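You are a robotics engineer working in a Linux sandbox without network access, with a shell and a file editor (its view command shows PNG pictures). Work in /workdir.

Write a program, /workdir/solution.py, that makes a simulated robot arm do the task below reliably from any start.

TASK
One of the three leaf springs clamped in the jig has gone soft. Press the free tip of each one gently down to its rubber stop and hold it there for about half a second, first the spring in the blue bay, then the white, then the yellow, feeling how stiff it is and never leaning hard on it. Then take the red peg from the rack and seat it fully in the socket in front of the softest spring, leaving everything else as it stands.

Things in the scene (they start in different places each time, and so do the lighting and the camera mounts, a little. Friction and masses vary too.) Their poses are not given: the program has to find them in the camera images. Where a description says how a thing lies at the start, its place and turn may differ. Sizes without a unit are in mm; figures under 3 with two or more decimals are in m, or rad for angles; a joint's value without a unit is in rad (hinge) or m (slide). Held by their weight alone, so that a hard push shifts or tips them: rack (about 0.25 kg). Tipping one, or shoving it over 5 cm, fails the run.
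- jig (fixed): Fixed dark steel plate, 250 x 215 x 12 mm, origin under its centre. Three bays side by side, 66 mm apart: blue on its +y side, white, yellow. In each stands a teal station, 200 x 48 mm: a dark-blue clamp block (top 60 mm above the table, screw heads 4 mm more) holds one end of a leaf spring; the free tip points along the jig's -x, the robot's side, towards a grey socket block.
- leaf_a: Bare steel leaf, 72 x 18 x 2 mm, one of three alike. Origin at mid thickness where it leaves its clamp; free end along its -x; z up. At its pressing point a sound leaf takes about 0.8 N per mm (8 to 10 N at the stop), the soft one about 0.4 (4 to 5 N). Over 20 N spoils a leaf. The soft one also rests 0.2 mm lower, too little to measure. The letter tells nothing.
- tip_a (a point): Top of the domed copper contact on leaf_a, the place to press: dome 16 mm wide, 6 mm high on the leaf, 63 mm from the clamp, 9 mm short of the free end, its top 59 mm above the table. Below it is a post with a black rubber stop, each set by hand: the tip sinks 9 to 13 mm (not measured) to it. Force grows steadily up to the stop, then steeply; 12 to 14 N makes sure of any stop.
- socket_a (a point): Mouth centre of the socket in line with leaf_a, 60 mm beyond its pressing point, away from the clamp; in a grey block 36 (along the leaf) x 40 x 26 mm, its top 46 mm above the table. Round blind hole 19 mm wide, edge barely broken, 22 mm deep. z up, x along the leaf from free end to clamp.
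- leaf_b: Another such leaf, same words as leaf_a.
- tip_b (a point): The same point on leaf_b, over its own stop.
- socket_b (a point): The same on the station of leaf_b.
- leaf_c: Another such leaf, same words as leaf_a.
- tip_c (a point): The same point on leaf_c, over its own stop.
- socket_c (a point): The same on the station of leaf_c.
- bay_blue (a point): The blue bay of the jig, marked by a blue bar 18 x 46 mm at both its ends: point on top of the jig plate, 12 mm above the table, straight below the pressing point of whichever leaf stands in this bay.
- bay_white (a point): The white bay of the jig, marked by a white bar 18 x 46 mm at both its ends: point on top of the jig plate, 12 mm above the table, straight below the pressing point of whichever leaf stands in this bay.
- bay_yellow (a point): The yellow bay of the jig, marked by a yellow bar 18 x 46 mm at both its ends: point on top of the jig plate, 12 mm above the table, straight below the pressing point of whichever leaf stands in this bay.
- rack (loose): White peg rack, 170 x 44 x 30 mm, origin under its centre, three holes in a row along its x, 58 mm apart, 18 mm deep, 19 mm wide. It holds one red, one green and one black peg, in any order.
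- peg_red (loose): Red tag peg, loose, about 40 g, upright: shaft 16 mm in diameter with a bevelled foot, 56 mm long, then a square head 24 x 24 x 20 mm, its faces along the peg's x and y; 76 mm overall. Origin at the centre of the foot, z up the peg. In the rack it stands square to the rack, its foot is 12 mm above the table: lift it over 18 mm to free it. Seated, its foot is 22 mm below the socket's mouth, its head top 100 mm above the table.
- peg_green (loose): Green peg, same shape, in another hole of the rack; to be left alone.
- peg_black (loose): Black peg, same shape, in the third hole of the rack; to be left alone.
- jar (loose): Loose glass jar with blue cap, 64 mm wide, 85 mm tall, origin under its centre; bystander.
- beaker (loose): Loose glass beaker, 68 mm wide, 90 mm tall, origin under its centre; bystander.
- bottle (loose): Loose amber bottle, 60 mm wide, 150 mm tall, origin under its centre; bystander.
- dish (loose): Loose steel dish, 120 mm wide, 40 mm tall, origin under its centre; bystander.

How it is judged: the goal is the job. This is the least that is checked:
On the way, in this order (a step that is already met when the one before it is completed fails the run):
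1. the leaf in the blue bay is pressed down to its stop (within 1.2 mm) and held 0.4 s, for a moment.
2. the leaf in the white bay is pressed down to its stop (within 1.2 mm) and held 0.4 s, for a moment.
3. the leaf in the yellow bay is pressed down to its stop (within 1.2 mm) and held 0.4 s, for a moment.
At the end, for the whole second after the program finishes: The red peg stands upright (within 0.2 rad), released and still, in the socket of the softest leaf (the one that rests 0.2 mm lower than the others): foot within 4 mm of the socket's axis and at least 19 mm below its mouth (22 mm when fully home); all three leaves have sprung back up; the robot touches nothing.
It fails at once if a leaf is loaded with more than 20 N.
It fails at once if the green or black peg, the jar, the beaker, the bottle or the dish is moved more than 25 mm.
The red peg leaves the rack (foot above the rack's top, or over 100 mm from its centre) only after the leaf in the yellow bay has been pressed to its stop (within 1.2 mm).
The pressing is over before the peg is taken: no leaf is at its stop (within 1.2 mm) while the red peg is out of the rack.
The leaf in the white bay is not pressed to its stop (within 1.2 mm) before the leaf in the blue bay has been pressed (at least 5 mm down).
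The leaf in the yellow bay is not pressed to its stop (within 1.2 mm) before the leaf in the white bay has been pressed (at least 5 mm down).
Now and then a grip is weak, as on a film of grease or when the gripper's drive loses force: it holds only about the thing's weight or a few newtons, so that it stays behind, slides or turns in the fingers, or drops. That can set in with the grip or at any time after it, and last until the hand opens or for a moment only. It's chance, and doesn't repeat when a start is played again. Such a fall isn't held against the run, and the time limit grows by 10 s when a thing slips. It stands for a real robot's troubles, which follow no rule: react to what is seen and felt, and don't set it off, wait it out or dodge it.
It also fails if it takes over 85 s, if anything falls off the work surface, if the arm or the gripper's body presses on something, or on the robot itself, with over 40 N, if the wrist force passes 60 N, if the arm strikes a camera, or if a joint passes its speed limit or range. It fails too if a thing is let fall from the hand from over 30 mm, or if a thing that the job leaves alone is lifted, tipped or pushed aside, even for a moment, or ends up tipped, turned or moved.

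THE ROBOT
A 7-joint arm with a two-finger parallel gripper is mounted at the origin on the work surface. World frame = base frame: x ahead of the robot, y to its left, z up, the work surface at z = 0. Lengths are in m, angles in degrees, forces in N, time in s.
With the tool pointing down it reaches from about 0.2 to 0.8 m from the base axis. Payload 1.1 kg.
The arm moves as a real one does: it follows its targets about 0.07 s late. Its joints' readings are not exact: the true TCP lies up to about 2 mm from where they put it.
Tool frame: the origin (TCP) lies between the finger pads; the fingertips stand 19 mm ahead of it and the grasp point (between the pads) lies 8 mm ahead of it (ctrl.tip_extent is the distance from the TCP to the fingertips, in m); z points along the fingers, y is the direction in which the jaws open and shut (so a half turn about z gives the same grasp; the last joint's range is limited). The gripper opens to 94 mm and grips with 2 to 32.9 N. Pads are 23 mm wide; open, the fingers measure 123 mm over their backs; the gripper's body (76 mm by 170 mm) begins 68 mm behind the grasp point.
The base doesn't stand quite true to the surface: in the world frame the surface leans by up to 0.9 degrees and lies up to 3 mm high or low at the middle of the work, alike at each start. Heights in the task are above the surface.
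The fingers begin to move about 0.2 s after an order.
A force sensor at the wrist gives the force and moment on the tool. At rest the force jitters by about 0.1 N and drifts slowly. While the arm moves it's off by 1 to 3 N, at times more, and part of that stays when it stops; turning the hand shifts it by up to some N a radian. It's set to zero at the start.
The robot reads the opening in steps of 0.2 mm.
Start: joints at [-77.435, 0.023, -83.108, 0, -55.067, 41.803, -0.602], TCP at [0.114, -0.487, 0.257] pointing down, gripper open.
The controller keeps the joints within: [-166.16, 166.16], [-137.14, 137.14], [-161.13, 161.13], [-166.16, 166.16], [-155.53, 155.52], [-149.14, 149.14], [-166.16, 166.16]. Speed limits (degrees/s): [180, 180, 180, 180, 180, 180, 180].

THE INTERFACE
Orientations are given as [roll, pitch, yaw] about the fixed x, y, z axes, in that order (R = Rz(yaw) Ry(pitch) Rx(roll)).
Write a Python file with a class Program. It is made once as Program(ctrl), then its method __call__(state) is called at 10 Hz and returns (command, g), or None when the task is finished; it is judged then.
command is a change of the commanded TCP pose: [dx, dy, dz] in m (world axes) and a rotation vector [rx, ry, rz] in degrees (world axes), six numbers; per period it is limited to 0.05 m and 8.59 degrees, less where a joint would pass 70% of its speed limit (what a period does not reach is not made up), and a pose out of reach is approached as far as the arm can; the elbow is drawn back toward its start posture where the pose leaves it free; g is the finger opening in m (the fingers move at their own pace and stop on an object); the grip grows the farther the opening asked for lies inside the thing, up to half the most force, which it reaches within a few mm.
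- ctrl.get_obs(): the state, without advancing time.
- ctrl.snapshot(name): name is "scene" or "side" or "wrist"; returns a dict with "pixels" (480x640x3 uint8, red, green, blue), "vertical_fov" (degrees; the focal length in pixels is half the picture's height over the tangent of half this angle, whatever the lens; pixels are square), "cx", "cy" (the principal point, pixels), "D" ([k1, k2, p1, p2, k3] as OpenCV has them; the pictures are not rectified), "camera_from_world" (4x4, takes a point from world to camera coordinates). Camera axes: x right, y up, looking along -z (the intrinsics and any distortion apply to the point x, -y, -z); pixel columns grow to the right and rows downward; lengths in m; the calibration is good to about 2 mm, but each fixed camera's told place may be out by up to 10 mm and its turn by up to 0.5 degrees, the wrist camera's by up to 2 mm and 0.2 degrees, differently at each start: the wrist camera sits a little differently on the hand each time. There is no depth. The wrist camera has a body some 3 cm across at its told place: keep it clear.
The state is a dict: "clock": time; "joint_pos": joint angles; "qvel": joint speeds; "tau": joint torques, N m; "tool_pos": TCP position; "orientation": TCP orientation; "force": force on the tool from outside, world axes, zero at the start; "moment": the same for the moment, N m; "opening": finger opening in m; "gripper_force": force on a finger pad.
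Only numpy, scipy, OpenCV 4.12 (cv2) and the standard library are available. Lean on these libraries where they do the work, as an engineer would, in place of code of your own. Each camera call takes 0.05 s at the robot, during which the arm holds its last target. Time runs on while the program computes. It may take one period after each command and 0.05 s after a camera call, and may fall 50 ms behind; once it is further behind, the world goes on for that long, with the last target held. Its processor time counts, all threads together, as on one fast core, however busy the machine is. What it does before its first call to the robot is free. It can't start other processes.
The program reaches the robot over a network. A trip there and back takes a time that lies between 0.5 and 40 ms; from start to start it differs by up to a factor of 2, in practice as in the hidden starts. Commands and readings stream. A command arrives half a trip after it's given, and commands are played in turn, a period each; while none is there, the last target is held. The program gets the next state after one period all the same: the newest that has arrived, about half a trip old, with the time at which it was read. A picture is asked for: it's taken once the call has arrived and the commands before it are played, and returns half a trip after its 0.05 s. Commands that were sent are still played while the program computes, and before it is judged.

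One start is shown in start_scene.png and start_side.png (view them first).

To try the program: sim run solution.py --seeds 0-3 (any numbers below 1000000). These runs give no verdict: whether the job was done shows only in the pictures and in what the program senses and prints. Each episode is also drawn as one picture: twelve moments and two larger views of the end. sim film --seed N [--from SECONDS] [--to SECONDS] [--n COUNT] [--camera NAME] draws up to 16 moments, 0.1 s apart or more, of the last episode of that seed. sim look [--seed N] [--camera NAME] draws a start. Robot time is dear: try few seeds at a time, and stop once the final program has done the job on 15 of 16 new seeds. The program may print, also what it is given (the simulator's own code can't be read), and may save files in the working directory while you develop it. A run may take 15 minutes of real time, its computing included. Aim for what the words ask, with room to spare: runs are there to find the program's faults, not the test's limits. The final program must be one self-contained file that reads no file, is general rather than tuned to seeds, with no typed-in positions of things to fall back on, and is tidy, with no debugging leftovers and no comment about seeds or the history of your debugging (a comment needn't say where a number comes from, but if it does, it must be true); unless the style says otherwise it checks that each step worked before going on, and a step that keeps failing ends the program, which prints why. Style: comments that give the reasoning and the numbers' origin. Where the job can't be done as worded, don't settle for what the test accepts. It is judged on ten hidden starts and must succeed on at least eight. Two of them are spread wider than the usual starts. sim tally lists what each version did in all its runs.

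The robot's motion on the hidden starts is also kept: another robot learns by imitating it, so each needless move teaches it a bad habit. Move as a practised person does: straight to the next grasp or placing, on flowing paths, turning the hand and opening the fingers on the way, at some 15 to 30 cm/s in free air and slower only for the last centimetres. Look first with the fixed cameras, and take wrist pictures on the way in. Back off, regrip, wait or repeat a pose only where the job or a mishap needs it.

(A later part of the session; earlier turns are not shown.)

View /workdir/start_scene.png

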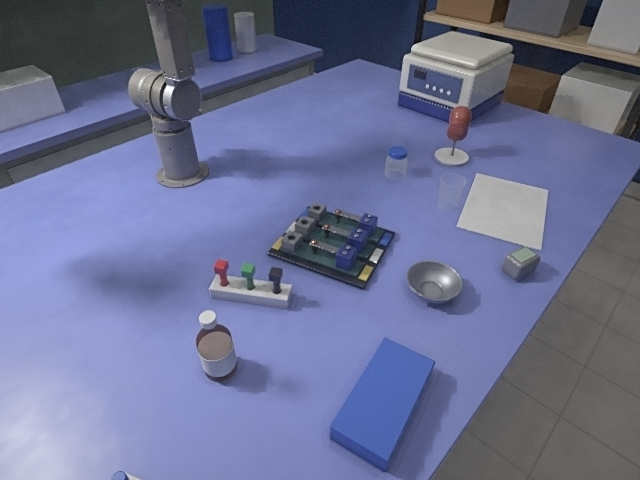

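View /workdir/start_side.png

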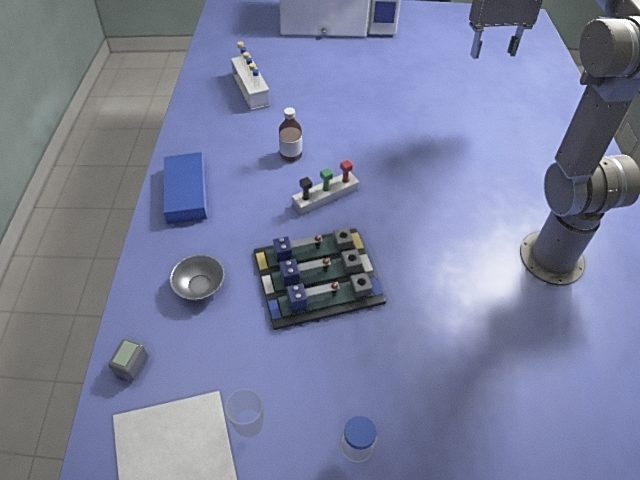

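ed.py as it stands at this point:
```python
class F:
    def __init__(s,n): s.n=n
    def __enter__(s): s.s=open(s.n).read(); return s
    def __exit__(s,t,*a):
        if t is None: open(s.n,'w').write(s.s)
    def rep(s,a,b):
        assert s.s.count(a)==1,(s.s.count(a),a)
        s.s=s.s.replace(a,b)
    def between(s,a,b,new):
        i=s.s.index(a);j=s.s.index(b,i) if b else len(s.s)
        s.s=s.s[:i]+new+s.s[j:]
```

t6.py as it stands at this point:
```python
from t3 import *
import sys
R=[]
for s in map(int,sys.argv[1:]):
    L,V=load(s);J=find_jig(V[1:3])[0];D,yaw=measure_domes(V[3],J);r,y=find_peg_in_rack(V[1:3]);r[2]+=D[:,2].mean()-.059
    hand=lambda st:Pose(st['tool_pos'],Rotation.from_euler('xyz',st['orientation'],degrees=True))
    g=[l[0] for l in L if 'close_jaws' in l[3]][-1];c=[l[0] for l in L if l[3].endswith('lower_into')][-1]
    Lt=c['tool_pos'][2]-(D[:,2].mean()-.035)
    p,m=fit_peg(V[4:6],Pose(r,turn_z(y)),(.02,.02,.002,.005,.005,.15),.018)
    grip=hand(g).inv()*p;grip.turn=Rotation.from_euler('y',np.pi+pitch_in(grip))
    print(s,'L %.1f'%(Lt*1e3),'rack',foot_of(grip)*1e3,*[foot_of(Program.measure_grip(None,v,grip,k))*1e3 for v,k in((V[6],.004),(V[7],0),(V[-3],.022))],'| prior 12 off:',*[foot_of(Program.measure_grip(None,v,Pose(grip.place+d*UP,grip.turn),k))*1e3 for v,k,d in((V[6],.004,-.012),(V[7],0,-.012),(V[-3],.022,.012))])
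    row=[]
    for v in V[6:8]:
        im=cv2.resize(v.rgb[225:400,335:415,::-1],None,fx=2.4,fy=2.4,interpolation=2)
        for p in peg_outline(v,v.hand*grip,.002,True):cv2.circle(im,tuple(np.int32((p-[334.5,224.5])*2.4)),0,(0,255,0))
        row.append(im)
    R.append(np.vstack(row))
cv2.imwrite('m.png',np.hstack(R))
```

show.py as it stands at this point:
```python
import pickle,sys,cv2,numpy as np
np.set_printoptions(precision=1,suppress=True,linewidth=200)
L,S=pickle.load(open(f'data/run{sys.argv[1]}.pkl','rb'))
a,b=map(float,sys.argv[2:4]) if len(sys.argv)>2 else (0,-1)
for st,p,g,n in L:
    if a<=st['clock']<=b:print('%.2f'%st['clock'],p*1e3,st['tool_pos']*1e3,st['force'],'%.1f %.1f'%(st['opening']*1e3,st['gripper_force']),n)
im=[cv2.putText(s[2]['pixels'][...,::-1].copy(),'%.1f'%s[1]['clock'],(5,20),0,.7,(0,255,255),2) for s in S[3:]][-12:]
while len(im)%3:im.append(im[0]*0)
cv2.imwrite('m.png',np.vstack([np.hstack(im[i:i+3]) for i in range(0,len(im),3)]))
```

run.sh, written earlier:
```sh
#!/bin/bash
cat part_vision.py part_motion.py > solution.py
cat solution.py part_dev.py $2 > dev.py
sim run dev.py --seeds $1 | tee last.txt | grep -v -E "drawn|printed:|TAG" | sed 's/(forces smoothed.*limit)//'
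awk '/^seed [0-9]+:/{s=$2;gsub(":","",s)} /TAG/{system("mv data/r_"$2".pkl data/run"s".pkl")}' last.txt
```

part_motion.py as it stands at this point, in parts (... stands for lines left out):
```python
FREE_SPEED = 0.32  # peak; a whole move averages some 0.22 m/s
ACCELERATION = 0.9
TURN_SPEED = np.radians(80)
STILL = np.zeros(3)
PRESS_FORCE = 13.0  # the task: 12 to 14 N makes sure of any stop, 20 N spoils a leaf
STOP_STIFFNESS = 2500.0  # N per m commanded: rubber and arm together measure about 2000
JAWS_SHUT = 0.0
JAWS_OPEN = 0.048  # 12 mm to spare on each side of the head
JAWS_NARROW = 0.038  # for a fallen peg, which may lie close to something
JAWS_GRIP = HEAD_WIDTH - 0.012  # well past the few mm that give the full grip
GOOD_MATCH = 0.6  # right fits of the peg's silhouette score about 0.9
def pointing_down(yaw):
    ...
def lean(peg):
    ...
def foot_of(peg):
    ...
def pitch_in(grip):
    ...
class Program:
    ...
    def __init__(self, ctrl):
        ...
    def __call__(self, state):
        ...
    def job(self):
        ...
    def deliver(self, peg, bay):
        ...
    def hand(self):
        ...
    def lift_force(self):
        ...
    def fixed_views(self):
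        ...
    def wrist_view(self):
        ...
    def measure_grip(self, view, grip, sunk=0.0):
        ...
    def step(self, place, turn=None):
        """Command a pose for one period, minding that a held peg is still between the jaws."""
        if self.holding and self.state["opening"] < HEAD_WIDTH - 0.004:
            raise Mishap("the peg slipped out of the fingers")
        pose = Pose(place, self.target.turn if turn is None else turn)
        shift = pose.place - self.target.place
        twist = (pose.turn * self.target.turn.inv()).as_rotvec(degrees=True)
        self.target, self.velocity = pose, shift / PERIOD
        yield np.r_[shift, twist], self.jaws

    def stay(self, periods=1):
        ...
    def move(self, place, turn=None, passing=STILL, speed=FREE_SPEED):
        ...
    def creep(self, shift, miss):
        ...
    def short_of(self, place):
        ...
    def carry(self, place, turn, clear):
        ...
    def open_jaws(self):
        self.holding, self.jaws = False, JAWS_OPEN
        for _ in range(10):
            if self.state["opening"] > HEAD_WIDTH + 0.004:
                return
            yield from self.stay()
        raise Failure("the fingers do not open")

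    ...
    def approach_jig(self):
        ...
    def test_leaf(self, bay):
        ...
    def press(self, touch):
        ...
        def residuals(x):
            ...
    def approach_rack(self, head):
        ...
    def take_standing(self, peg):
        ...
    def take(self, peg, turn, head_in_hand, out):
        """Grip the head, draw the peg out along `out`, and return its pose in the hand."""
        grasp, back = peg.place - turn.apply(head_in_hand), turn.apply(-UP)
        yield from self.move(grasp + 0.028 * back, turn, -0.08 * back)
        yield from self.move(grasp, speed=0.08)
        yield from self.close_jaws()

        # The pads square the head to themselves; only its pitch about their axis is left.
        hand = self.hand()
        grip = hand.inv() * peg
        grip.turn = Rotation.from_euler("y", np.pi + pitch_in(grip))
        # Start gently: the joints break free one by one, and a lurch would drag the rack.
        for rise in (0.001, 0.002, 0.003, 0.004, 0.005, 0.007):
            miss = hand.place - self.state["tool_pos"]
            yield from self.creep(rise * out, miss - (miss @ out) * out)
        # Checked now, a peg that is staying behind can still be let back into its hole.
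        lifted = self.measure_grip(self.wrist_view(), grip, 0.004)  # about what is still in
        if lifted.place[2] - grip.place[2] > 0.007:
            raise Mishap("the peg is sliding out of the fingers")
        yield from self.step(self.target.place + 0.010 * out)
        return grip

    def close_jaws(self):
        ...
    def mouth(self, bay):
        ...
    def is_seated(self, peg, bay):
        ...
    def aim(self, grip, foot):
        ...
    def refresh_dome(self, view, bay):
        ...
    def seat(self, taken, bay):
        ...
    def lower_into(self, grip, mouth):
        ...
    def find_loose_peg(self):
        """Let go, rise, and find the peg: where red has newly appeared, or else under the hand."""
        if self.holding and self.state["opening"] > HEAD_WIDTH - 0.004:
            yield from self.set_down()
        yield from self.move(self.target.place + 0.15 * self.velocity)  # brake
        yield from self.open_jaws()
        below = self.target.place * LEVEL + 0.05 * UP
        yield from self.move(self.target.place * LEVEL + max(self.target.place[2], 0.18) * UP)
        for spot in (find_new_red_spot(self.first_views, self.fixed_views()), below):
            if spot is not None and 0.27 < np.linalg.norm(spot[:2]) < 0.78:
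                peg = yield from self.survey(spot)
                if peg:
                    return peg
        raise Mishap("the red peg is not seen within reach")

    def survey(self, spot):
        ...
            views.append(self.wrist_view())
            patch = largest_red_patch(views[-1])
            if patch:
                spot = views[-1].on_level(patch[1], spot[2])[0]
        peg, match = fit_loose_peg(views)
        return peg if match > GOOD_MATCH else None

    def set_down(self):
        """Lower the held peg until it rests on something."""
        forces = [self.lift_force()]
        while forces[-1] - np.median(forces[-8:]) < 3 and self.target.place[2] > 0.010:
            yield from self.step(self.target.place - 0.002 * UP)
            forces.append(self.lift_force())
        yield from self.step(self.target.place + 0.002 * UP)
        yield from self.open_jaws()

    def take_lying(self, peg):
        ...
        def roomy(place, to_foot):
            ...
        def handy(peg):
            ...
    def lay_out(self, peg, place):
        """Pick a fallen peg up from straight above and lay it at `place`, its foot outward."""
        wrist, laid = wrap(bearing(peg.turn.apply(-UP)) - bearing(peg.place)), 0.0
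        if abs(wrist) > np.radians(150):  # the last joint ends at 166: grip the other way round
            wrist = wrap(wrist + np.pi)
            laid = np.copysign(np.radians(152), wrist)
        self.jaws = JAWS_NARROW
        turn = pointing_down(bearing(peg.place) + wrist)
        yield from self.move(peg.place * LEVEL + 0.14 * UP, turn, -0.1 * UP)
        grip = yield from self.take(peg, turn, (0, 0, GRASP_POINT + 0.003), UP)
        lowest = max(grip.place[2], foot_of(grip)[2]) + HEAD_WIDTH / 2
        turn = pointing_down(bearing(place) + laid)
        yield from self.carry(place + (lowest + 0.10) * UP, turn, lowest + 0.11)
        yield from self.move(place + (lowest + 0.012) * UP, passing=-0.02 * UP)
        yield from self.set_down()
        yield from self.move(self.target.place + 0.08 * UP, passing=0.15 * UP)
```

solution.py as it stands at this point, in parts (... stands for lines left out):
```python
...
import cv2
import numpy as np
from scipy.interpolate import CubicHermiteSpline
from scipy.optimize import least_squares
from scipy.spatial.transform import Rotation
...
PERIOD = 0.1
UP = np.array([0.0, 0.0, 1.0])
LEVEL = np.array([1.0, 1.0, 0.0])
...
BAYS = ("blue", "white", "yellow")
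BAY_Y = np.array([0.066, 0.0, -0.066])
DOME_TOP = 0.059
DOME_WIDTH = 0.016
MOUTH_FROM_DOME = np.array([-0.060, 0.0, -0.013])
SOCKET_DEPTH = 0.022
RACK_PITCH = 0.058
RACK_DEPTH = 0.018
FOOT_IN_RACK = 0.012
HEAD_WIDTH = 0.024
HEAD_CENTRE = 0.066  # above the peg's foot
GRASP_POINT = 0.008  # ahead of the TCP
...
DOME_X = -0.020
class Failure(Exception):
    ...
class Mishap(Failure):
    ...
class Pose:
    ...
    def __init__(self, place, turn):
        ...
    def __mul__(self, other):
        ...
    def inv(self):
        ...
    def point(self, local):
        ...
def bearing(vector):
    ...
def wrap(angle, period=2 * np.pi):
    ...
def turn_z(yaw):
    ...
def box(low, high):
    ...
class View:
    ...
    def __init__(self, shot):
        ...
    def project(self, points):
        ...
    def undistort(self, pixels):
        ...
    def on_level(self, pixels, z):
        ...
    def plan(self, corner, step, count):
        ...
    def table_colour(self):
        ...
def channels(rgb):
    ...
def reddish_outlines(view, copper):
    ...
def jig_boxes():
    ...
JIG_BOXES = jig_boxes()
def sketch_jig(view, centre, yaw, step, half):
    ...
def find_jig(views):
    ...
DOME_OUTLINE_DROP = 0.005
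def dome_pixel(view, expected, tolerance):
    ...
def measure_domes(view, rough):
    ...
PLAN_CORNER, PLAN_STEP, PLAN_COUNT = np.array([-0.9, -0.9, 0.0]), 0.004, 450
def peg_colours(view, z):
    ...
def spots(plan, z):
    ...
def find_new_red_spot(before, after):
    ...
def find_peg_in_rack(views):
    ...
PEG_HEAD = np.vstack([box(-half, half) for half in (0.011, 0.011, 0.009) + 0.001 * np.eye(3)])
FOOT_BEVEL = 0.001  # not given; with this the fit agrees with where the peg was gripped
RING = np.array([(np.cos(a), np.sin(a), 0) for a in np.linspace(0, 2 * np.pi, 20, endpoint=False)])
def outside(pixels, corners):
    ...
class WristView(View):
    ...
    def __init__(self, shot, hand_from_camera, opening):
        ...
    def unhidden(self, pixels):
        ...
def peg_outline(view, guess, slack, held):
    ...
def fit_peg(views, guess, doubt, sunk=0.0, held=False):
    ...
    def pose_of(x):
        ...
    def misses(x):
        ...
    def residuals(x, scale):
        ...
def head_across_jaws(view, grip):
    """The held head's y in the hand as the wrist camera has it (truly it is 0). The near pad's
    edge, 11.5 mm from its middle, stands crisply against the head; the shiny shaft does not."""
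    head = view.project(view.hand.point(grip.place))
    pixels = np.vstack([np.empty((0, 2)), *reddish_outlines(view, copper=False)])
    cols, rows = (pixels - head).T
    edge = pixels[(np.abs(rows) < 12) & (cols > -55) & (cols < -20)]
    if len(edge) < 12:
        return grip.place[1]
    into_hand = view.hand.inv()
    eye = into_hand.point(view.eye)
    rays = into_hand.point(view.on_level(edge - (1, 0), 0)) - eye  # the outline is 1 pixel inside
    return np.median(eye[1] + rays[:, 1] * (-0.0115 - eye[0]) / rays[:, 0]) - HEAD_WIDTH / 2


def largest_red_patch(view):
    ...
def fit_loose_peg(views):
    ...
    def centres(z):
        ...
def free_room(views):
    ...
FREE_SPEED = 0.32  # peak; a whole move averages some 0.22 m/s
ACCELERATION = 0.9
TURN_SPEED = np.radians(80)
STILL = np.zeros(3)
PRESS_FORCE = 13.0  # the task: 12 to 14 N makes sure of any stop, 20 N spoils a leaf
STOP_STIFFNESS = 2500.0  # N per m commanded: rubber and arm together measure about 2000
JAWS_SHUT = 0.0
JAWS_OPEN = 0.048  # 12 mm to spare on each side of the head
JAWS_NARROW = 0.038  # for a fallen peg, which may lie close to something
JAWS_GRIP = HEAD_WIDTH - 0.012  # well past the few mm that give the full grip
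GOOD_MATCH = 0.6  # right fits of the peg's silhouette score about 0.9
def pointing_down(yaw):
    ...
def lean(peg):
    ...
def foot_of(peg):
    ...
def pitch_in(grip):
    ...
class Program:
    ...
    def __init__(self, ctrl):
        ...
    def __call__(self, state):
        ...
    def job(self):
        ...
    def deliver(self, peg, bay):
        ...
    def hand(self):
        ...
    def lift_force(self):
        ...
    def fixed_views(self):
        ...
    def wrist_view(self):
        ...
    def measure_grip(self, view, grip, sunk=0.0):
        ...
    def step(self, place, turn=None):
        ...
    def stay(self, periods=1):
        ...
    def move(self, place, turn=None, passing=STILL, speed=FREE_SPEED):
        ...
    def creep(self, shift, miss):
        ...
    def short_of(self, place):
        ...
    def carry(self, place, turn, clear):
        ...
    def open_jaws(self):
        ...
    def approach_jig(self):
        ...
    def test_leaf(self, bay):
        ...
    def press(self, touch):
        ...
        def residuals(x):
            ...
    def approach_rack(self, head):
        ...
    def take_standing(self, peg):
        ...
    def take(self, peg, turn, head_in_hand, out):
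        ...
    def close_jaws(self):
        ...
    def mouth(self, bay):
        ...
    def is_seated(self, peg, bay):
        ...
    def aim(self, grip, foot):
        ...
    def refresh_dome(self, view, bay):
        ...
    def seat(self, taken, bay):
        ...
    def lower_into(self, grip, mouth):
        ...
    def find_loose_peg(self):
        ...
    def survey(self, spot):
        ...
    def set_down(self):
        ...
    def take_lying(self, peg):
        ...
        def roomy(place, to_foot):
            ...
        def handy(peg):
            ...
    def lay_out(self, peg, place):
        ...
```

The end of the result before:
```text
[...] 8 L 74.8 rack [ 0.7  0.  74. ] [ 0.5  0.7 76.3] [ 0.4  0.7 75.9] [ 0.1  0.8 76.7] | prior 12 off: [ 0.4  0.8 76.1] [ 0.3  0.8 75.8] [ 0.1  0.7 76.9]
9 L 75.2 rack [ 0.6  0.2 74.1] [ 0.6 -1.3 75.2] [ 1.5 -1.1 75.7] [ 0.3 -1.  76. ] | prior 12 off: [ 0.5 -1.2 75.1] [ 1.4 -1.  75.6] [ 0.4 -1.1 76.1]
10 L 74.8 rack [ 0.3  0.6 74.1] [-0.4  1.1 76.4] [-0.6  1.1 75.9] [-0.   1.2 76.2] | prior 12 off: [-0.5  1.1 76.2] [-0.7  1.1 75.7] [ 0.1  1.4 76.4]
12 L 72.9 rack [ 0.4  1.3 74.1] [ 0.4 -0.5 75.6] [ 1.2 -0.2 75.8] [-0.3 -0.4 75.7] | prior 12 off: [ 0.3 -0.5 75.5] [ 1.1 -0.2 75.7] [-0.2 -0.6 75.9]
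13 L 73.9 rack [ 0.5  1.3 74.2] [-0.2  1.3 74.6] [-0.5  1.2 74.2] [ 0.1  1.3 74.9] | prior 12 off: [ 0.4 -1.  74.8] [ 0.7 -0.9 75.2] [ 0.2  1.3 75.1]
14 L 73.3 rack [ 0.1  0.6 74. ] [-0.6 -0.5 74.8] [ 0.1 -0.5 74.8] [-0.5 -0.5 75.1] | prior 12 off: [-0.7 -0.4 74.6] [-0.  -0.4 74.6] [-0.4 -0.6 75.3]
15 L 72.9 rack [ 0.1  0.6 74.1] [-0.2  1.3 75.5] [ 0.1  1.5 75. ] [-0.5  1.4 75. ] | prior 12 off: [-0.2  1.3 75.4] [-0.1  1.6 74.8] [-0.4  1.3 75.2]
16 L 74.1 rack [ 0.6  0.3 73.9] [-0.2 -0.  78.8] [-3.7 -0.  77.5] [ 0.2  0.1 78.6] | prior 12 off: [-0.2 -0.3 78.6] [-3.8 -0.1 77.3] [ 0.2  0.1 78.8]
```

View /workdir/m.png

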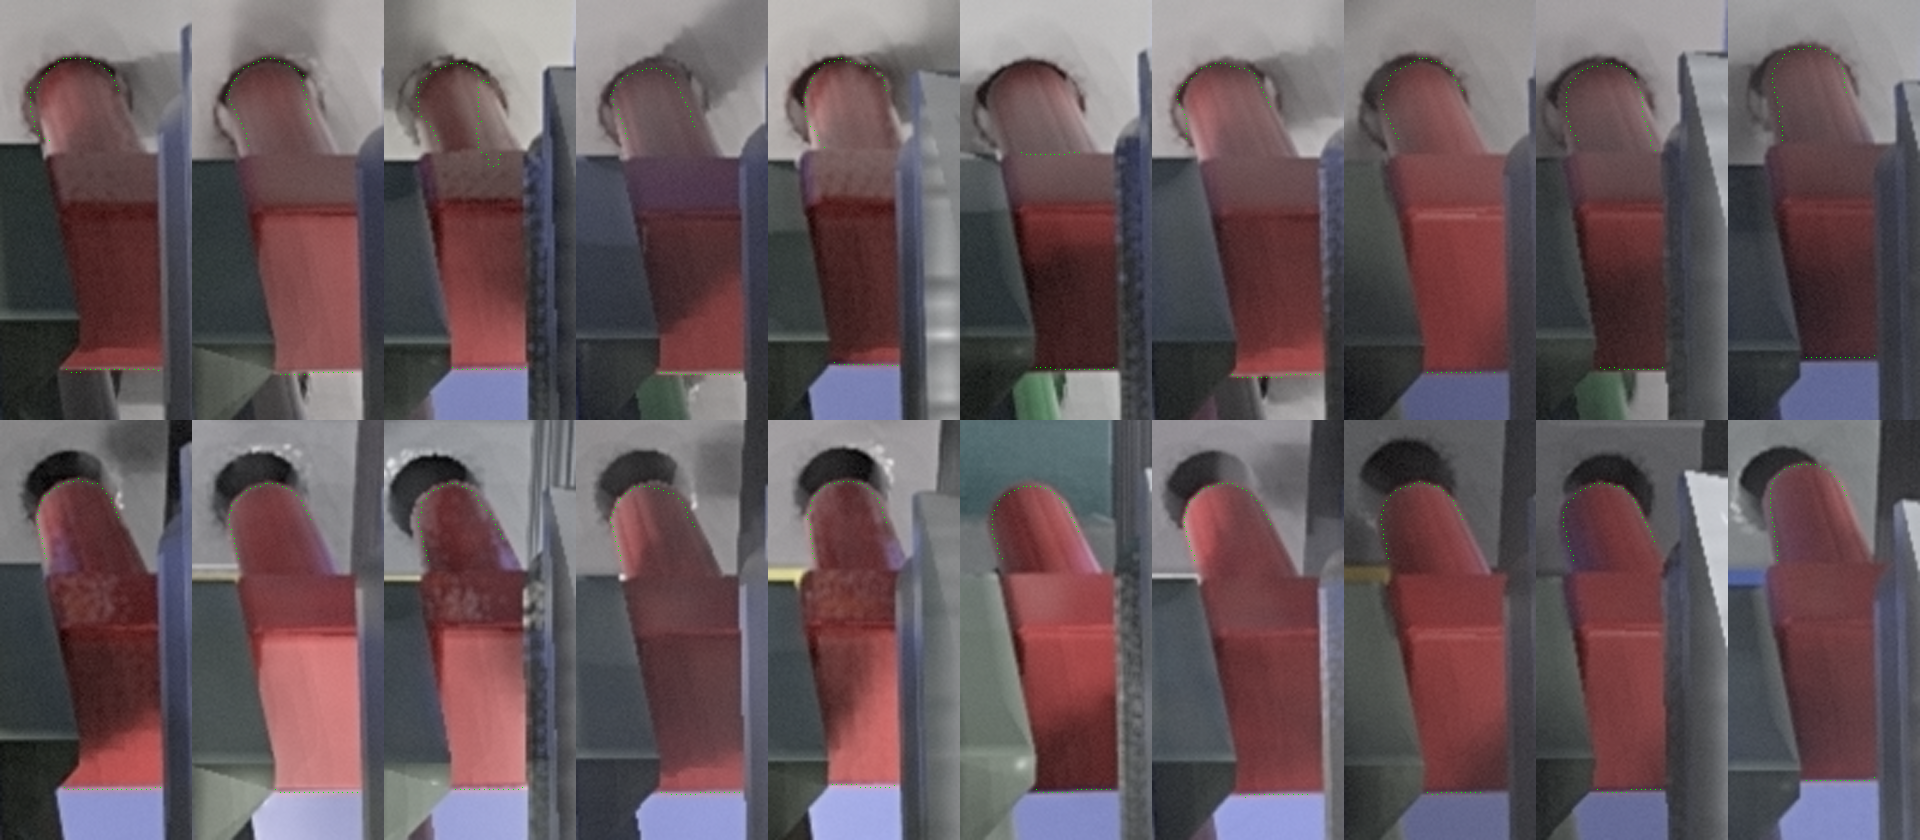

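```bash
cd /workdir; python3 - <<'E'
from ed import F
with F('part_vision.py') as f:
    f.between("    edge = pixels[(np.abs(rows)","    into_hand =",'''    band = pixels[(np.abs(rows) < 12) & (np.abs(cols) < 55)]
    if len(band) < 30 or np.ptp(band[:, 0]) < 12:
        return grip.place[1]
    edge = band[band[:, 0] < band[:, 0].mean()]  # the right side is cut by the gripper's body
''')
E
cat part_vision.py part_motion.py > solution.py; python3 t6.py 13; python3 show.py 16 0 40 | grep -E "take"; python3 show.py 16
```

View /workdir/m.png

```text
13 L 73.9 rack [ 0.5  1.3 74.2] [ 0.4 -1.1 74.9] [ 0.7 -1.  75.3] [ 0.2 -1.2 75.1] | prior 12 off: [ 0.4 -1.  74.8] [ 0.7 -0.9 75.2] [ 0.2 -1.3 75.2]
15.20 [ 359.4 -179.9  151.5] [ 346.4 -160.3  168.2] [-0.7 -0.3  0.9] 47.9 0.0 deliver/take_standing/take/move
15.37 [ 368.9 -184.7  137.6] [ 351.2 -174.3  158.9] [-1.3  0.5  1.1] 47.9 0.0 deliver/take_standing/take/move
15.47 [ 377.1 -187.5  123.7] [ 360.9 -181.1  149.4] [ 0.6 -1.2  0.5] 47.9 0.0 deliver/take_standing/take/move
15.57 [ 380.6 -188.3  113. ] [ 369.5 -185.6  134.8] [0.4 0.4 0.3] 47.9 0.0 deliver/take_standing/take/move
15.67 [ 380.6 -188.4  105. ] [ 376.5 -189.1  122. ] [0.9 0.6 0.7] 47.9 0.0 deliver/take_standing/take/move
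15.77 [ 380.6 -188.4   97.4] [ 381.7 -191.8  114.5] [ 0.8 -0.1 -0.1] 47.9 0.0 deliver/take_standing/take/move
15.87 [ 380.6 -188.5   91. ] [ 381.9 -191.9  106.7] [0.2 1.5 0.6] 47.9 0.0 deliver/take_standing/take/move
15.97 [ 380.6 -188.5   86.7] [ 381.1 -190.9   98.4] [ 0.9 -0.3 -0.7] 47.9 0.0 deliver/take_standing/take/move
16.07 [ 380.6 -188.5   85. ] [ 380.8 -189.9   91.5] [ 0.5  0.4 -0.1] 47.9 0.0 deliver/take_standing/take/move
16.17 [ 380.6 -188.5   85. ] [ 380.6 -189.2   87.3] [ 0.3  0.8 -0.2] 47.9 0.0 deliver/take_standing/take/close_jaws/stay
16.27 [ 380.6 -188.5   85. ] [ 380.7 -188.9   86. ] [ 0.6  0.1 -0.2] 47.9 0.0 deliver/take_standing/take/close_jaws/stay
16.37 [ 380.6 -188.5   85. ] [ 380.9 -188.9   86. ] [0.7 0.4 0.1] 47.9 0.0 deliver/take_standing/take/close_jaws/stay
16.47 [ 380.6 -188.5   85. ] [ 380.9 -188.8   86. ] [ 0.7  0.4 -0. ] 36.8 0.0 deliver/take_standing/take/close_jaws/stay
16.57 [ 380.6 -188.5   86. ] [ 381.  -188.8   86. ] [ 0.7  0.6 -0.3] 24.2 16.3 deliver/take_standing/take/creep
16.67 [ 380.6 -188.5   88. ] [ 381.  -188.8   86. ] [ 0.6  0.2 -0.3] 24.2 16.3 deliver/take_standing/take/creep
16.77 [ 380.6 -188.4   91. ] [ 380.9 -188.9   86. ] [ 0.6  0.5 -0.4] 24.0 5.2 deliver/take_standing/take/creep
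16.87 [ 380.8 -188.4   95. ] [ 379.9 -188.6   86. ] [ 0.6 -0.2  0.3] 24.0 0.9 deliver/take_standing/take/creep
16.97 [ 381.3 -188.5  100. ] [ 378.  -187.7   87. ] [-0.  -0.2 -0.8] 24.0 0.8 deliver/take_standing/take/creep
17.07 [ 381.7 -188.6  107. ] [ 378.3 -187.9   92.5] [ 0.4  0.5 -0.8] 24.0 16.5 deliver/take_standing/take/creep
17.17 [ 381.7 -188.5  117. ] [ 379.6 -188.6  100.2] [-0.   0.6 -0.7] 24.0 16.5 deliver/take_standing/take
```

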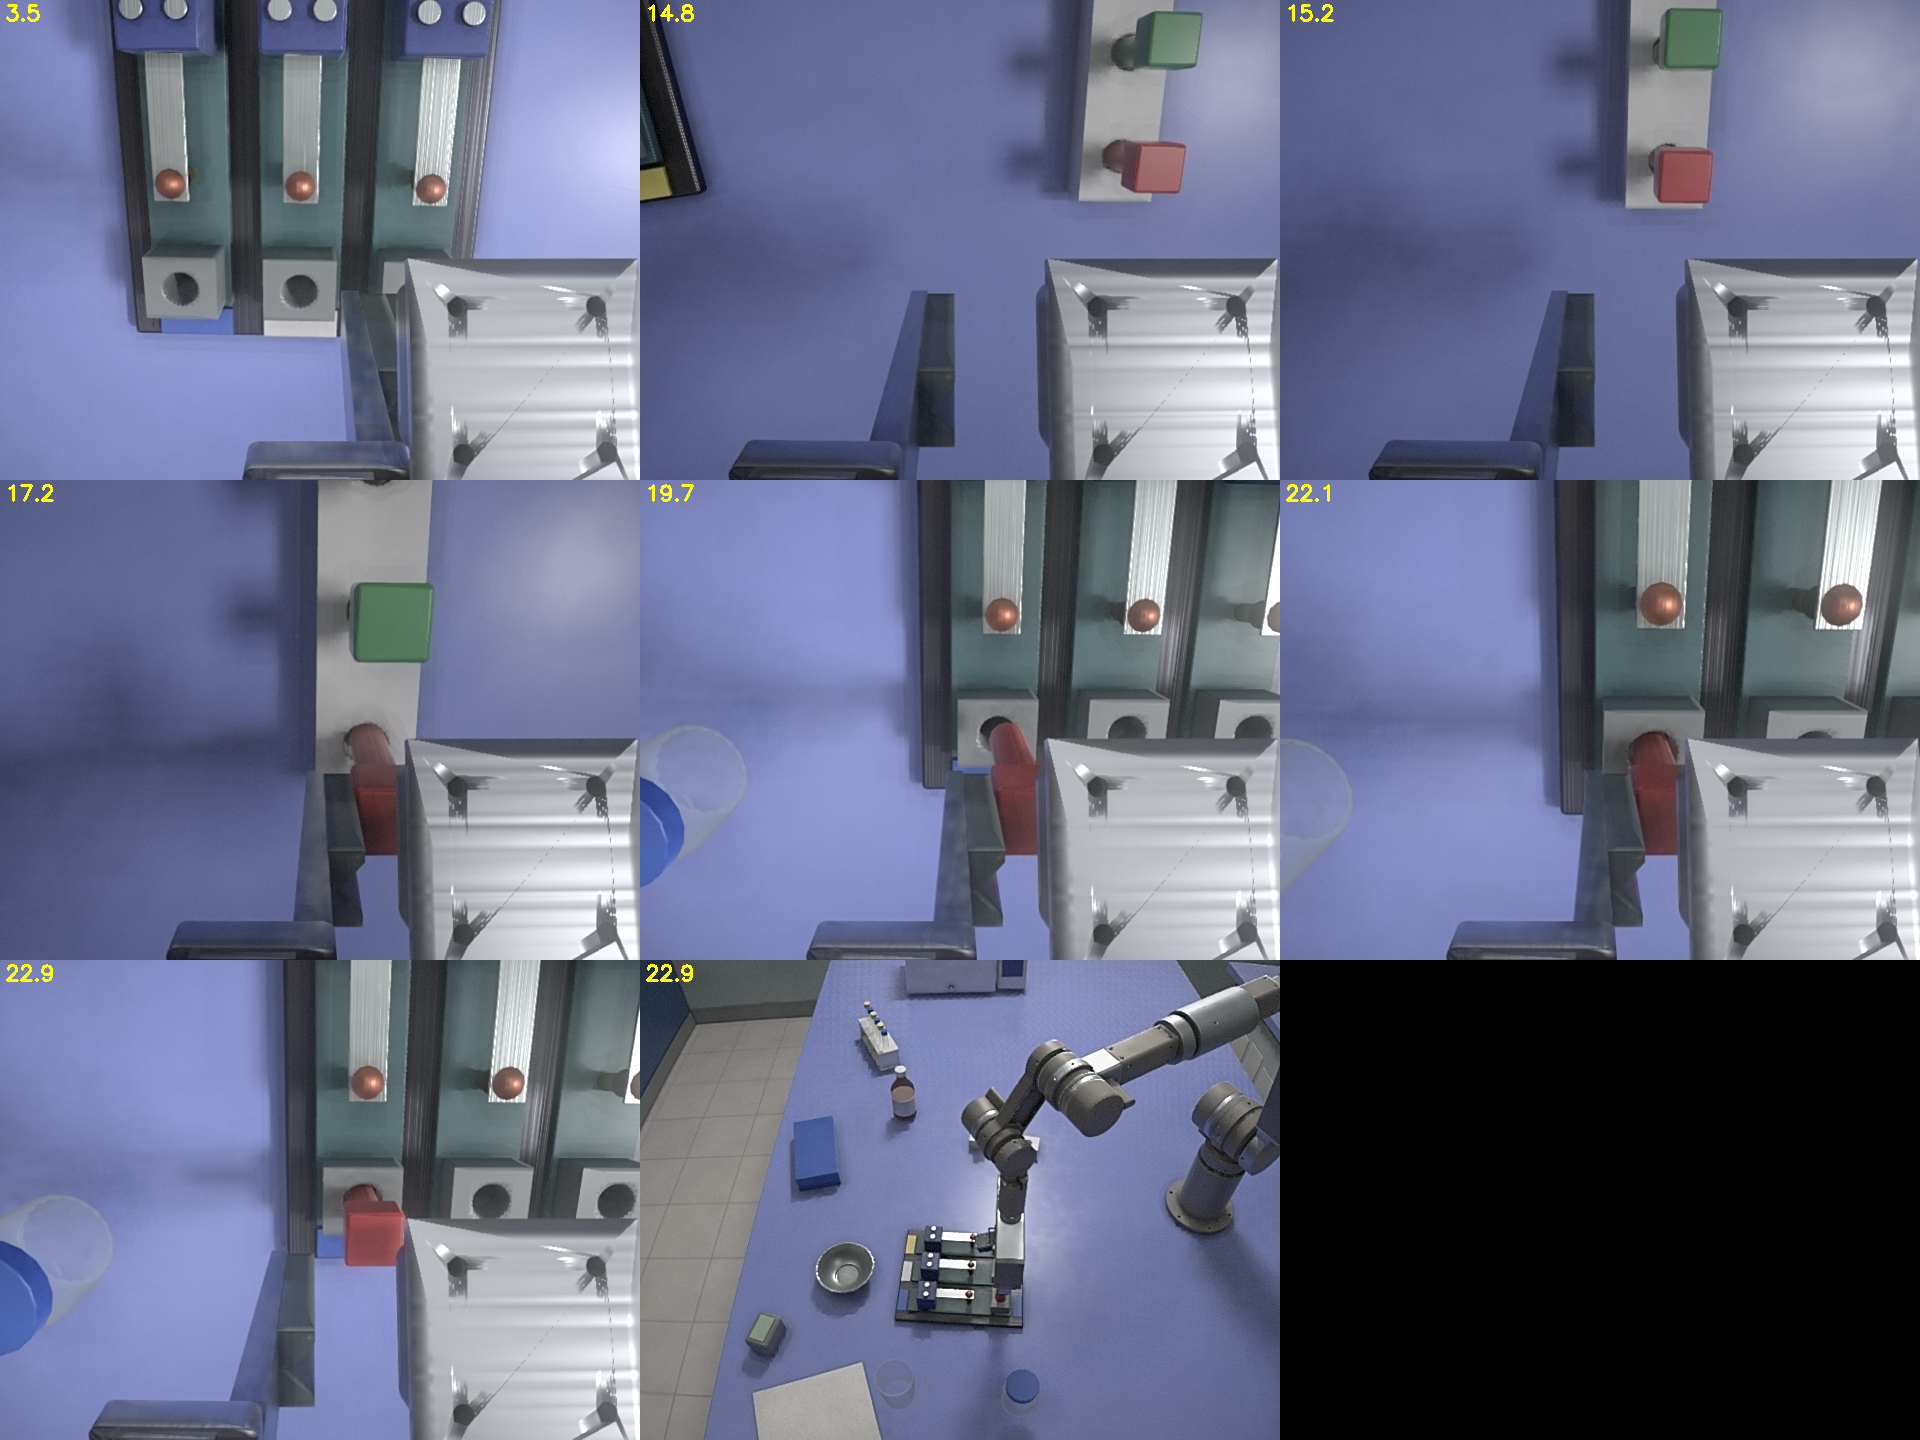

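```bash
cd /workdir; python3 - <<'E'
from ed import F
with F('part_motion.py') as f:
    f.rep('''        if lifted.place[2] - grip.place[2] > 0.007:
            raise Mishap("the peg is sliding out of the fingers")''','''        if lifted.place[2] - grip.place[2] > 0.008 or self.state["gripper_force"] < 3:
            raise Mishap("the grip is too weak to lift the peg")''')
E
cat > fault.py <<'E'

_Q = Program
class Program(_Q):
    k = 0; done = False
    def test_leaf(s, bay):
        return 400 if bay == 1 else 800
        yield
    def find_loose_peg(s):
        s.done = True
        return (yield from super().find_loose_peg())
    def survey(s, spot):
        p = yield from super().survey(spot)
        print('SURVEY %.1f' % s.state['clock'], spot*1e3, p and (p.place*1e3, round(np.degrees(lean(p))), round(np.degrees(bearing(p.turn.apply(-UP))))))
        return p
    def __call__(s, st):
        r = super().__call__(st)
        if r is None or s.done or not s.holding: return r
        s.k += 1
        return (r[0], 0.0255) if FROM <= s.k < FROM + LEN else r
E
ft(){ (cat fault.py; echo "FROM,LEN=$2,$3") > f.py; ./run.sh $1 f.py; }; ft 13 1 9; ft 14 15 3; ft 3 20 3
```

```text
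seed 13: ran (8.78 s, 0.11 s of it while the program computed)
  peaks : {'wrist_N': 6.42, 'joint_speed': 0.27}
    The softest leaf is in the white bay
      fit [ 547.6 -255.8   80.9] d [7.3 2.3 0.9] [0.4 0.  0.3] match 0.96 cpu 0.028
      fit [ 545.9 -256.6   75.7] d [  0.   -0.  -18.3] [-0.   0.2 -0.1] match 0.88 cpu 0.020
    Mishap: the grip is too weak to lift the peg
    Mishap: the peg slipped out of the fingers
    Mishap: the peg slipped out of the fingers
    Mishap: the peg slipped out of the fingers
    Mishap: the peg slipped out of the fingers
    Mishap: the peg slipped out of the fingers
    Stopped: the red peg could not be seated in six tries
1 run
seed 14: ran (10.78 s, 0.11 s of it while the program computed)
  peaks : {'wrist_N': 2.22, 'joint_speed': 0.3}
    The softest leaf is in the white bay
      fit [ 433.  -348.    77.8] d [-1.7 -1.5 -1.1] [ 0.  -0.3  1.6] match 0.95 cpu 0.030
      fit [ 432.7 -348.    90.2] d [ 0.2 -0.  -1.4] [-0.  -0.4  0.1] match 0.92 cpu 0.012
    Mishap: the peg slipped out of the fingers
    Mishap: the peg slipped out of the fingers
    Mishap: the peg slipped out of the fingers
    Mishap: the peg slipped out of the fingers
    Mishap: the peg slipped out of the fingers
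    Mishap: the peg slipped out of the fingers
    Stopped: the red peg could not be seated in six tries
1 run
seed 3: ran (11.03 s, 0.11 s of it while the program computed)
  peaks : {'wrist_N': 1.89, 'joint_speed': 0.26}
    The softest leaf is in the white bay
      fit [ 593.6 -333.2   80.5] d [-4.4  5.2  0.9] [0.3 0.1 2.3] match 0.91 cpu 0.029
      fit [ 591.5 -333.1   91.9] d [-0.   0.1 -0.9] [ 0.  -0.2 -0. ] match 0.63 cpu 0.019
    Mishap: the peg slipped out of the fingers
    Mishap: the peg slipped out of the fingers
    Mishap: the peg slipped out of the fingers
    Mishap: the peg slipped out of the fingers
    Mishap: the peg slipped out of the fingers
    Mishap: the peg slipped out of the fingers
    Stopped: the red peg could not be seated in six tries
1 run
```

```bash
cd /workdir; python3 - <<'E'
from ed import F
with F('part_motion.py') as f:
    f.rep('''            raise Mishap("the peg slipped out''','''            self.holding, self.jaws = False, JAWS_OPEN
            raise Mishap("the peg slipped out''')
    f.rep('if self.holding and self.state["opening"] > HEAD_WIDTH - 0.004:\n            yield from self.set_down()','if self.holding:\n            yield from self.set_down(RACK_DEPTH)')
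    f.between("    def set_down","            yield from self.step(self.target.place - 0.002",'''    def set_down(self, most):
        """Lower the held peg until it rests on something, or by `most`, and let go."""
        forces, lowest = [self.lift_force()], self.target.place[2] - most
        while forces[-1] - np.median(forces[-8:]) < 3 and self.target.place[2] > lowest:
''')
    f.rep("        yield from self.set_down()\n","        yield from self.set_down(0.025)\n")
E
cat > ft.sh <<'E'
(cat fault.py; echo "FROM,LEN=$2,$3") > f.py; ./run.sh $1 f.py
E
bash ft.sh 13 1 9; bash ft.sh 14 15 3; bash ft.sh 3 20 3
```

```text
seed 13: ran (28.99 s, 0.38 s of it while the program computed)
  peaks : {'wrist_N': 12.57, 'joint_speed': 0.27}
    The softest leaf is in the white bay
      fit [ 547.6 -255.8   80.9] d [7.3 2.3 0.9] [0.4 0.  0.3] match 0.97 cpu 0.031
      fit [ 545.9 -256.6   75.9] d [  0.    0.  -18.1] [0.  0.2 0. ] match 0.91 cpu 0.016
    Mishap: the grip is too weak to lift the peg
    Mishap: the peg slipped out of the fingers
      fit [ 547.5 -241.8   83.9] d [ 2.   2.4 17.9] [  0.6  -2.2 -14.2] match 0.86 cpu 0.032
      fit [ 547.5 -241.8   83.9] d [ 3.1  0.3 17.9] [-1.7 -1.4 30.7] match 0.86 cpu 0.044
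      fit [ 547.1 -242.6   82.6] d [-11.1  -2.   -7.6] [ 12.8 -27.4 -28.9] match 0.98 cpu 0.036
      fit [ 547.6 -219.3   85. ] d [-17.4 -10.    4.2] [30.9 -2.8 20.9] match 0.64 cpu 0.056
      fit [ 547.6 -219.3   85.2] d [-19.4   5.4   4.2] [ 25.7 -17.6  -8.1] match 0.64 cpu 0.056
      fit [ 545.9 -219.7   59.1] d [-5.5 -8.2  3.4] [ 15.9 -32.4   8.5] match 0.39 cpu 0.048
    SURVEY 10.2 [ 496. -208.   30.] (array([ 547.1, -242.6,   82.6]), 16, -90)
      fit [ 543.2 -243.8   91.6] d [-0.1  0.  -4.6] [0. 0. 0.] match 0.32 cpu 0.020
      fit [467.2 110.6 128.1] d [-0.1  0.  -5. ] [0. 1. 0.] match 0.38 cpu 0.016
      fit [467.7 114.8 110.1] d [-0.1  0.  -5. ] [0. 1. 0.] match 0.46 cpu 0.018
    The peg met the socket's rim
      fit [464.1 114.  118.8] d [-0.1  0.1 -5.1] [0.  0.8 0. ] match 0.40 cpu 0.012
      fit [465.8 114.7 106.9] d [-0.1  0.1 -5. ] [0.  0.9 0. ] match 0.52 cpu 0.016
    The peg met the socket's rim
      fit [468.1 114.6 120.8] d [-0.1  0.1 -5. ] [0.  0.9 0. ] match 0.47 cpu 0.016
      fit [469.9 115.7 110.2] d [-0.1  0.1 -0.3] [ 0.  -0.1  0.1] match 0.52 cpu 0.015
    The peg met the socket's rim
      fit [466.6 114.9 119.6] d [-0.1  0.1 -5. ] [0.  0.9 0. ] match 0.49 cpu 0.016
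      fit [468.8 115.4 110. ] d [-0.1  0.1 -0.2] [ 0.  -0.2  0.1] match 0.51 cpu 0.016
    The peg met the socket's rim
      fit [465.5 112.9 119.6] d [-0.1  0.1 -5. ] [0.  0.8 0. ] match 0.47 cpu 0.020
      fit [467.6 114.1 106.8] d [-0.   0.  -0.3] [ 0.  -0.1  0.1] match 0.44 cpu 0.020
    The peg met the socket's rim
      fit [462.6 113.1 118.7] d [-0.1  0.1 -5. ] [0. 1. 0.] match 0.53 cpu 0.016
      fit [464.2 115.6 109.7] d [-0.1  0.1 -0.2] [ 0.  -0.1  0. ] match 0.48 cpu 0.016
    The peg met the socket's rim
      fit [470.5 115.5 124.5] d [-0.1  0.1 -5. ] [0.  0.9 0. ] match 0.47 cpu 0.016
      fit [472.5 115.8 110.5] d [-0.1  0.1 -0.2] [0.  0.2 0.1] match 0.50 cpu 0.016
    The peg met the socket's rim
    Stopped: the peg does not go into the socket
1 run
seed 14: ran (41.51 s, 0.56 s of it while the program computed)
  peaks : {'wrist_N': 13.67, 'joint_speed': 0.45}
    The softest leaf is in the white bay
      fit [ 433.  -348.    77.8] d [-1.7 -1.5 -1.1] [ 0.  -0.3  1.6] match 0.95 cpu 0.024
      fit [ 432.7 -348.    90.2] d [ 0.2 -0.  -1.4] [-0.  -0.4  0.1] match 0.92 cpu 0.016
    Mishap: the peg slipped out of the fingers
      fit [ 425.4 -117.7   27.1] d [-2.6 -4.5 11.1] [ 2.  -1.3 34.6] match 0.18 cpu 0.068
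      fit [ 432.6 -118.1   44.2] d [-0.2 -6.7 28.2] [ 0.5 -0.6 40.2] match 0.10 cpu 0.060
      fit [413.4 -93.8  19.4] d [14.8 -1.3 -0.4] [ 2.4 36.5 -2.2] match 1.00 cpu 0.024
      fit [413.2 -93.7  16.7] d [ 1.  -1.2  4.5] [ 2.9 -1.7 -0.8] match 1.00 cpu 0.024
      fit [413.  -93.8  14.2] d [ 1.8 -3.2  4.3] [  2.9   0.1 -42.3] match 1.00 cpu 0.024
      fit [413.2 -93.7  13.9] d [-10.4  -1.1   2.2] [  2.8 -32.2   0.3] match 1.00 cpu 0.028
    SURVEY 11.8 [424. -88.  30.] (array([413.4, -93.8,  19.4]), 81, -53)
      fit [413.6 -96.3  27.4] d [-6.9  0.2 -3.9] [0.1 0.3 0.1] match 0.87 cpu 0.016
      fit [ 260.8 -437.7   74.2] d [ 2.3 -4.4 64.2] [ 4.1  1.  30.2] match 0.23 cpu 0.056
      fit [ 261.  -438.1   74.5] d [-1.6 -5.1 64.5] [ 2.4 -3.3 75.4] match 0.22 cpu 0.048
      fit [ 245.8 -411.9   13.6] d [15.  -2.6  0. ] [ 5.3 36.9 -3.4] match 1.00 cpu 0.032
      fit [ 245.7 -411.8   12.3] d [-0.5 -2.6  5. ] [ 6.  -2.1 -1.2] match 1.00 cpu 0.024
      fit [ 245.8 -411.8   10.6] d [-1.1 -2.6  4.8] [  5.9  -1.8 -46. ] match 1.00 cpu 0.024
      fit [ 245.8 -411.8   10.3] d [-12.7  -2.6   1.3] [  6.2 -33.1   0.5] match 1.00 cpu 0.028
    SURVEY 21.0 [ 247.2 -411.4   10. ] (array([ 245.8, -411.9,   13.6]), 82, -59)
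      fit [ 244.7 -415.7   26.9] d [-3.9  0.2 -3.2] [0.  0.  0.1] match 0.70 cpu 0.027
      fit [445.1 125.4 134.4] d [-2.6  0.1 -2.3] [ 0.1 -0.9  0.1] match 0.87 cpu 0.019
      fit [440.  128.7 110.6] d [-1.8  0.1 -0.4] [ 0.1 -2.6  0.2] match 0.97 cpu 0.019
    The peg met the socket's rim
      fit [442.7 129.1 122.2] d [-2.7  0.1 -2. ] [ 0.1 -1.7  0.1] match 0.83 cpu 0.016
      fit [441.3 129.6 108.3] d [-1.6  0.1 -0.6] [ 0.1 -1.2  0.1] match 1.00 cpu 0.016
    The peg met the socket's rim
      fit [444.5 130.3 118.4] d [-2.4  0.1 -1.9] [ 0.1 -1.6  0.1] match 0.82 cpu 0.020
      fit [444.7 129.1 111.5] d [-1.7  0.1 -0.6] [ 0.1 -1.6  0.1] match 0.98 cpu 0.016
    The peg met the socket's rim
      fit [443.  128.5 119. ] d [-2.7  0.1 -2. ] [ 0.1 -2.1  0.2] match 0.79 cpu 0.016
      fit [442.1 130.8 111.3] d [-1.6  0.1 -0.6] [ 0.1 -1.4  0.1] match 1.00 cpu 0.012
    The peg met the socket's rim
      fit [442.7 130.5 119.5] d [-2.6  0.1 -2. ] [ 0.1 -1.8  0.2] match 0.84 cpu 0.016
      fit [446.2 129.3 109.1] d [1.7 0.1 0.3] [ 0.  -0.1  0.1] match 0.77 cpu 0.016
    The peg met the socket's rim
      fit [439.2 127.7 120.8] d [-2.7  0.1 -2. ] [ 0.1 -1.8  0.1] match 0.84 cpu 0.020
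      fit [445.8 130.2  92.1] d [6.1 0.  1.6] [ 0.  -0.1  0. ] match 0.93 cpu 0.020
      fit [445.9 130.   92.6] d [ 0.  -0.2  0.5] [ 1.4 -3.  -0.2] match 0.99 cpu 0.015
    The red peg is seated in the white bay
1 run
seed 3: ran (42.87 s, 0.56 s of it while the program computed)
  peaks : {'wrist_N': 13.95, 'joint_speed': 0.45}
    The softest leaf is in the white bay
      fit [ 593.5 -333.2   80.4] d [-4.5  5.1  0.8] [0.3 0.1 2.4] match 0.91 cpu 0.032
      fit [ 591.4 -333.1   91.9] d [ 0.   0.1 -0.8] [ 0.  -0.2 -0. ] match 0.61 cpu 0.024
    Mishap: the peg slipped out of the fingers
      fit [517.7   3.5  50. ] d [-3.3 -9.4 36. ] [5.5 0.4 1.5] match 0.22 cpu 0.072
      fit [525.6  18.7  73.5] d [ 7.4  0.8 59.5] [ -0.5   1.  -14.3] match 0.15 cpu 0.064
      fit [521.   34.2  25.5] d [ 6.9 -0.3  3.2] [-0.8 31.2 -1.6] match 1.00 cpu 0.024
      fit [520.9  34.3  25.1] d [-9.6 -0.3  2.1] [-0.2 -9.5 -1.8] match 1.00 cpu 0.020
      fit [520.9  34.3  25.1] d [-7.   6.6  2.1] [ -3.9  -8.9 -46.5] match 1.00 cpu 0.028
      fit [520.2  34.5   9.5] d [-6.9  0.5  0.9] [ -0.5 -19.4  -6. ] match 0.97 cpu 0.032
    SURVEY 11.9 [528.  24.  30.] (array([521. ,  34.2,  25.5]), 76, -89)
      fit [519.6  31.2  38.1] d [-1.6  0.1 -3.4] [0.  0.1 0. ] match 0.88 cpu 0.020
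      fit [ 345.3 -374.6   78. ] d [ 4.3 -4.3 66. ] [ 3.7  1.2 45.2] match 0.23 cpu 0.060
      fit [ 346.9 -375.8   76.8] d [ 0.3 -8.  64.8] [11.3  1.8  0.7] match 0.26 cpu 0.044
      fit [ 322.9 -352.7   13.6] d [16.7 -2.1 -1.1] [ 4.2 39.5 -2.7] match 1.00 cpu 0.028
      fit [ 322.9 -352.7   13.3] d [ 0.5 -2.1  5.2] [ 4.8 -1.1 -1.1] match 1.00 cpu 0.028
      fit [ 323.  -352.7   11.9] d [-0.2 -2.8  5. ] [  5.   -0.8 -46. ] match 1.00 cpu 0.028
      fit [ 323.  -352.7   11.6] d [-12.2  -2.1   1.9] [  5.  -32.5   0.2] match 1.00 cpu 0.027
    SURVEY 22.4 [ 327.4 -351.    10. ] (array([ 322.9, -352.7,   13.6]), 85, -44)
      fit [ 324.9 -355.    26.8] d [-3.4  0.2 -3.3] [0.1 0.  0.1] match 0.64 cpu 0.025
      fit [473.2 140.7 134.1] d [-3.2  0.2 -2.9] [0.1 1.1 0. ] match 0.69 cpu 0.027
      fit [470.4 145.3 110.1] d [-2.3  0.2 -0.6] [ 0.1 -2.4  0.2] match 0.80 cpu 0.020
    The peg met the socket's rim
      fit [473.2 145.3 124. ] d [-3.1  0.2 -2.8] [0.1 0.7 0. ] match 0.67 cpu 0.020
      fit [470.5 144.2 110.2] d [-2.5  0.1 -0.7] [ 0.1 -0.6  0.1] match 0.82 cpu 0.028
    The peg met the socket's rim
      fit [474.3 144.6 119.4] d [-3.2  0.2 -2.9] [0.1 0.8 0. ] match 0.68 cpu 0.020
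      fit [472.4 145.5 110.1] d [-2.6  0.1 -0.8] [ 0.1 -0.6  0.1] match 0.83 cpu 0.024
    The peg met the socket's rim
      fit [473.7 145.  119.5] d [-3.3  0.2 -2.9] [0.1 0.8 0. ] match 0.68 cpu 0.023
      fit [470.1 148.3 110.2] d [-2.5  0.2 -0.6] [ 0.1 -1.4  0.1] match 0.85 cpu 0.020
    The peg met the socket's rim
      fit [474.6 145.8 124.5] d [-3.1  0.2 -2.8] [0.1 0.6 0. ] match 0.67 cpu 0.020
      fit [471.7 144.1 110.5] d [-2.2  0.1 -0.5] [ 0.1 -1.4  0.1] match 0.87 cpu 0.020
    The peg met the socket's rim
      fit [469.6 143.7 119.2] d [-3.2  0.2 -2.8] [0.1 0.9 0. ] match 0.68 cpu 0.020
      fit [468.  144.6 106.8] d [-1.8  0.1 -0.6] [ 0.  -0.   0.1] match 0.73 cpu 0.020
    The peg met the socket's rim
      fit [475.3 144.  117.6] d [-3.3  0.2 -2.9] [0.1 0.9 0. ] match 0.67 cpu 0.020
      fit [473.8 146.6 110.1] d [-2.7  0.1 -0.8] [ 0.1 -0.5  0.1] match 0.83 cpu 0.024
    The peg met the socket's rim
    Stopped: the peg does not go into the socket
1 run
```

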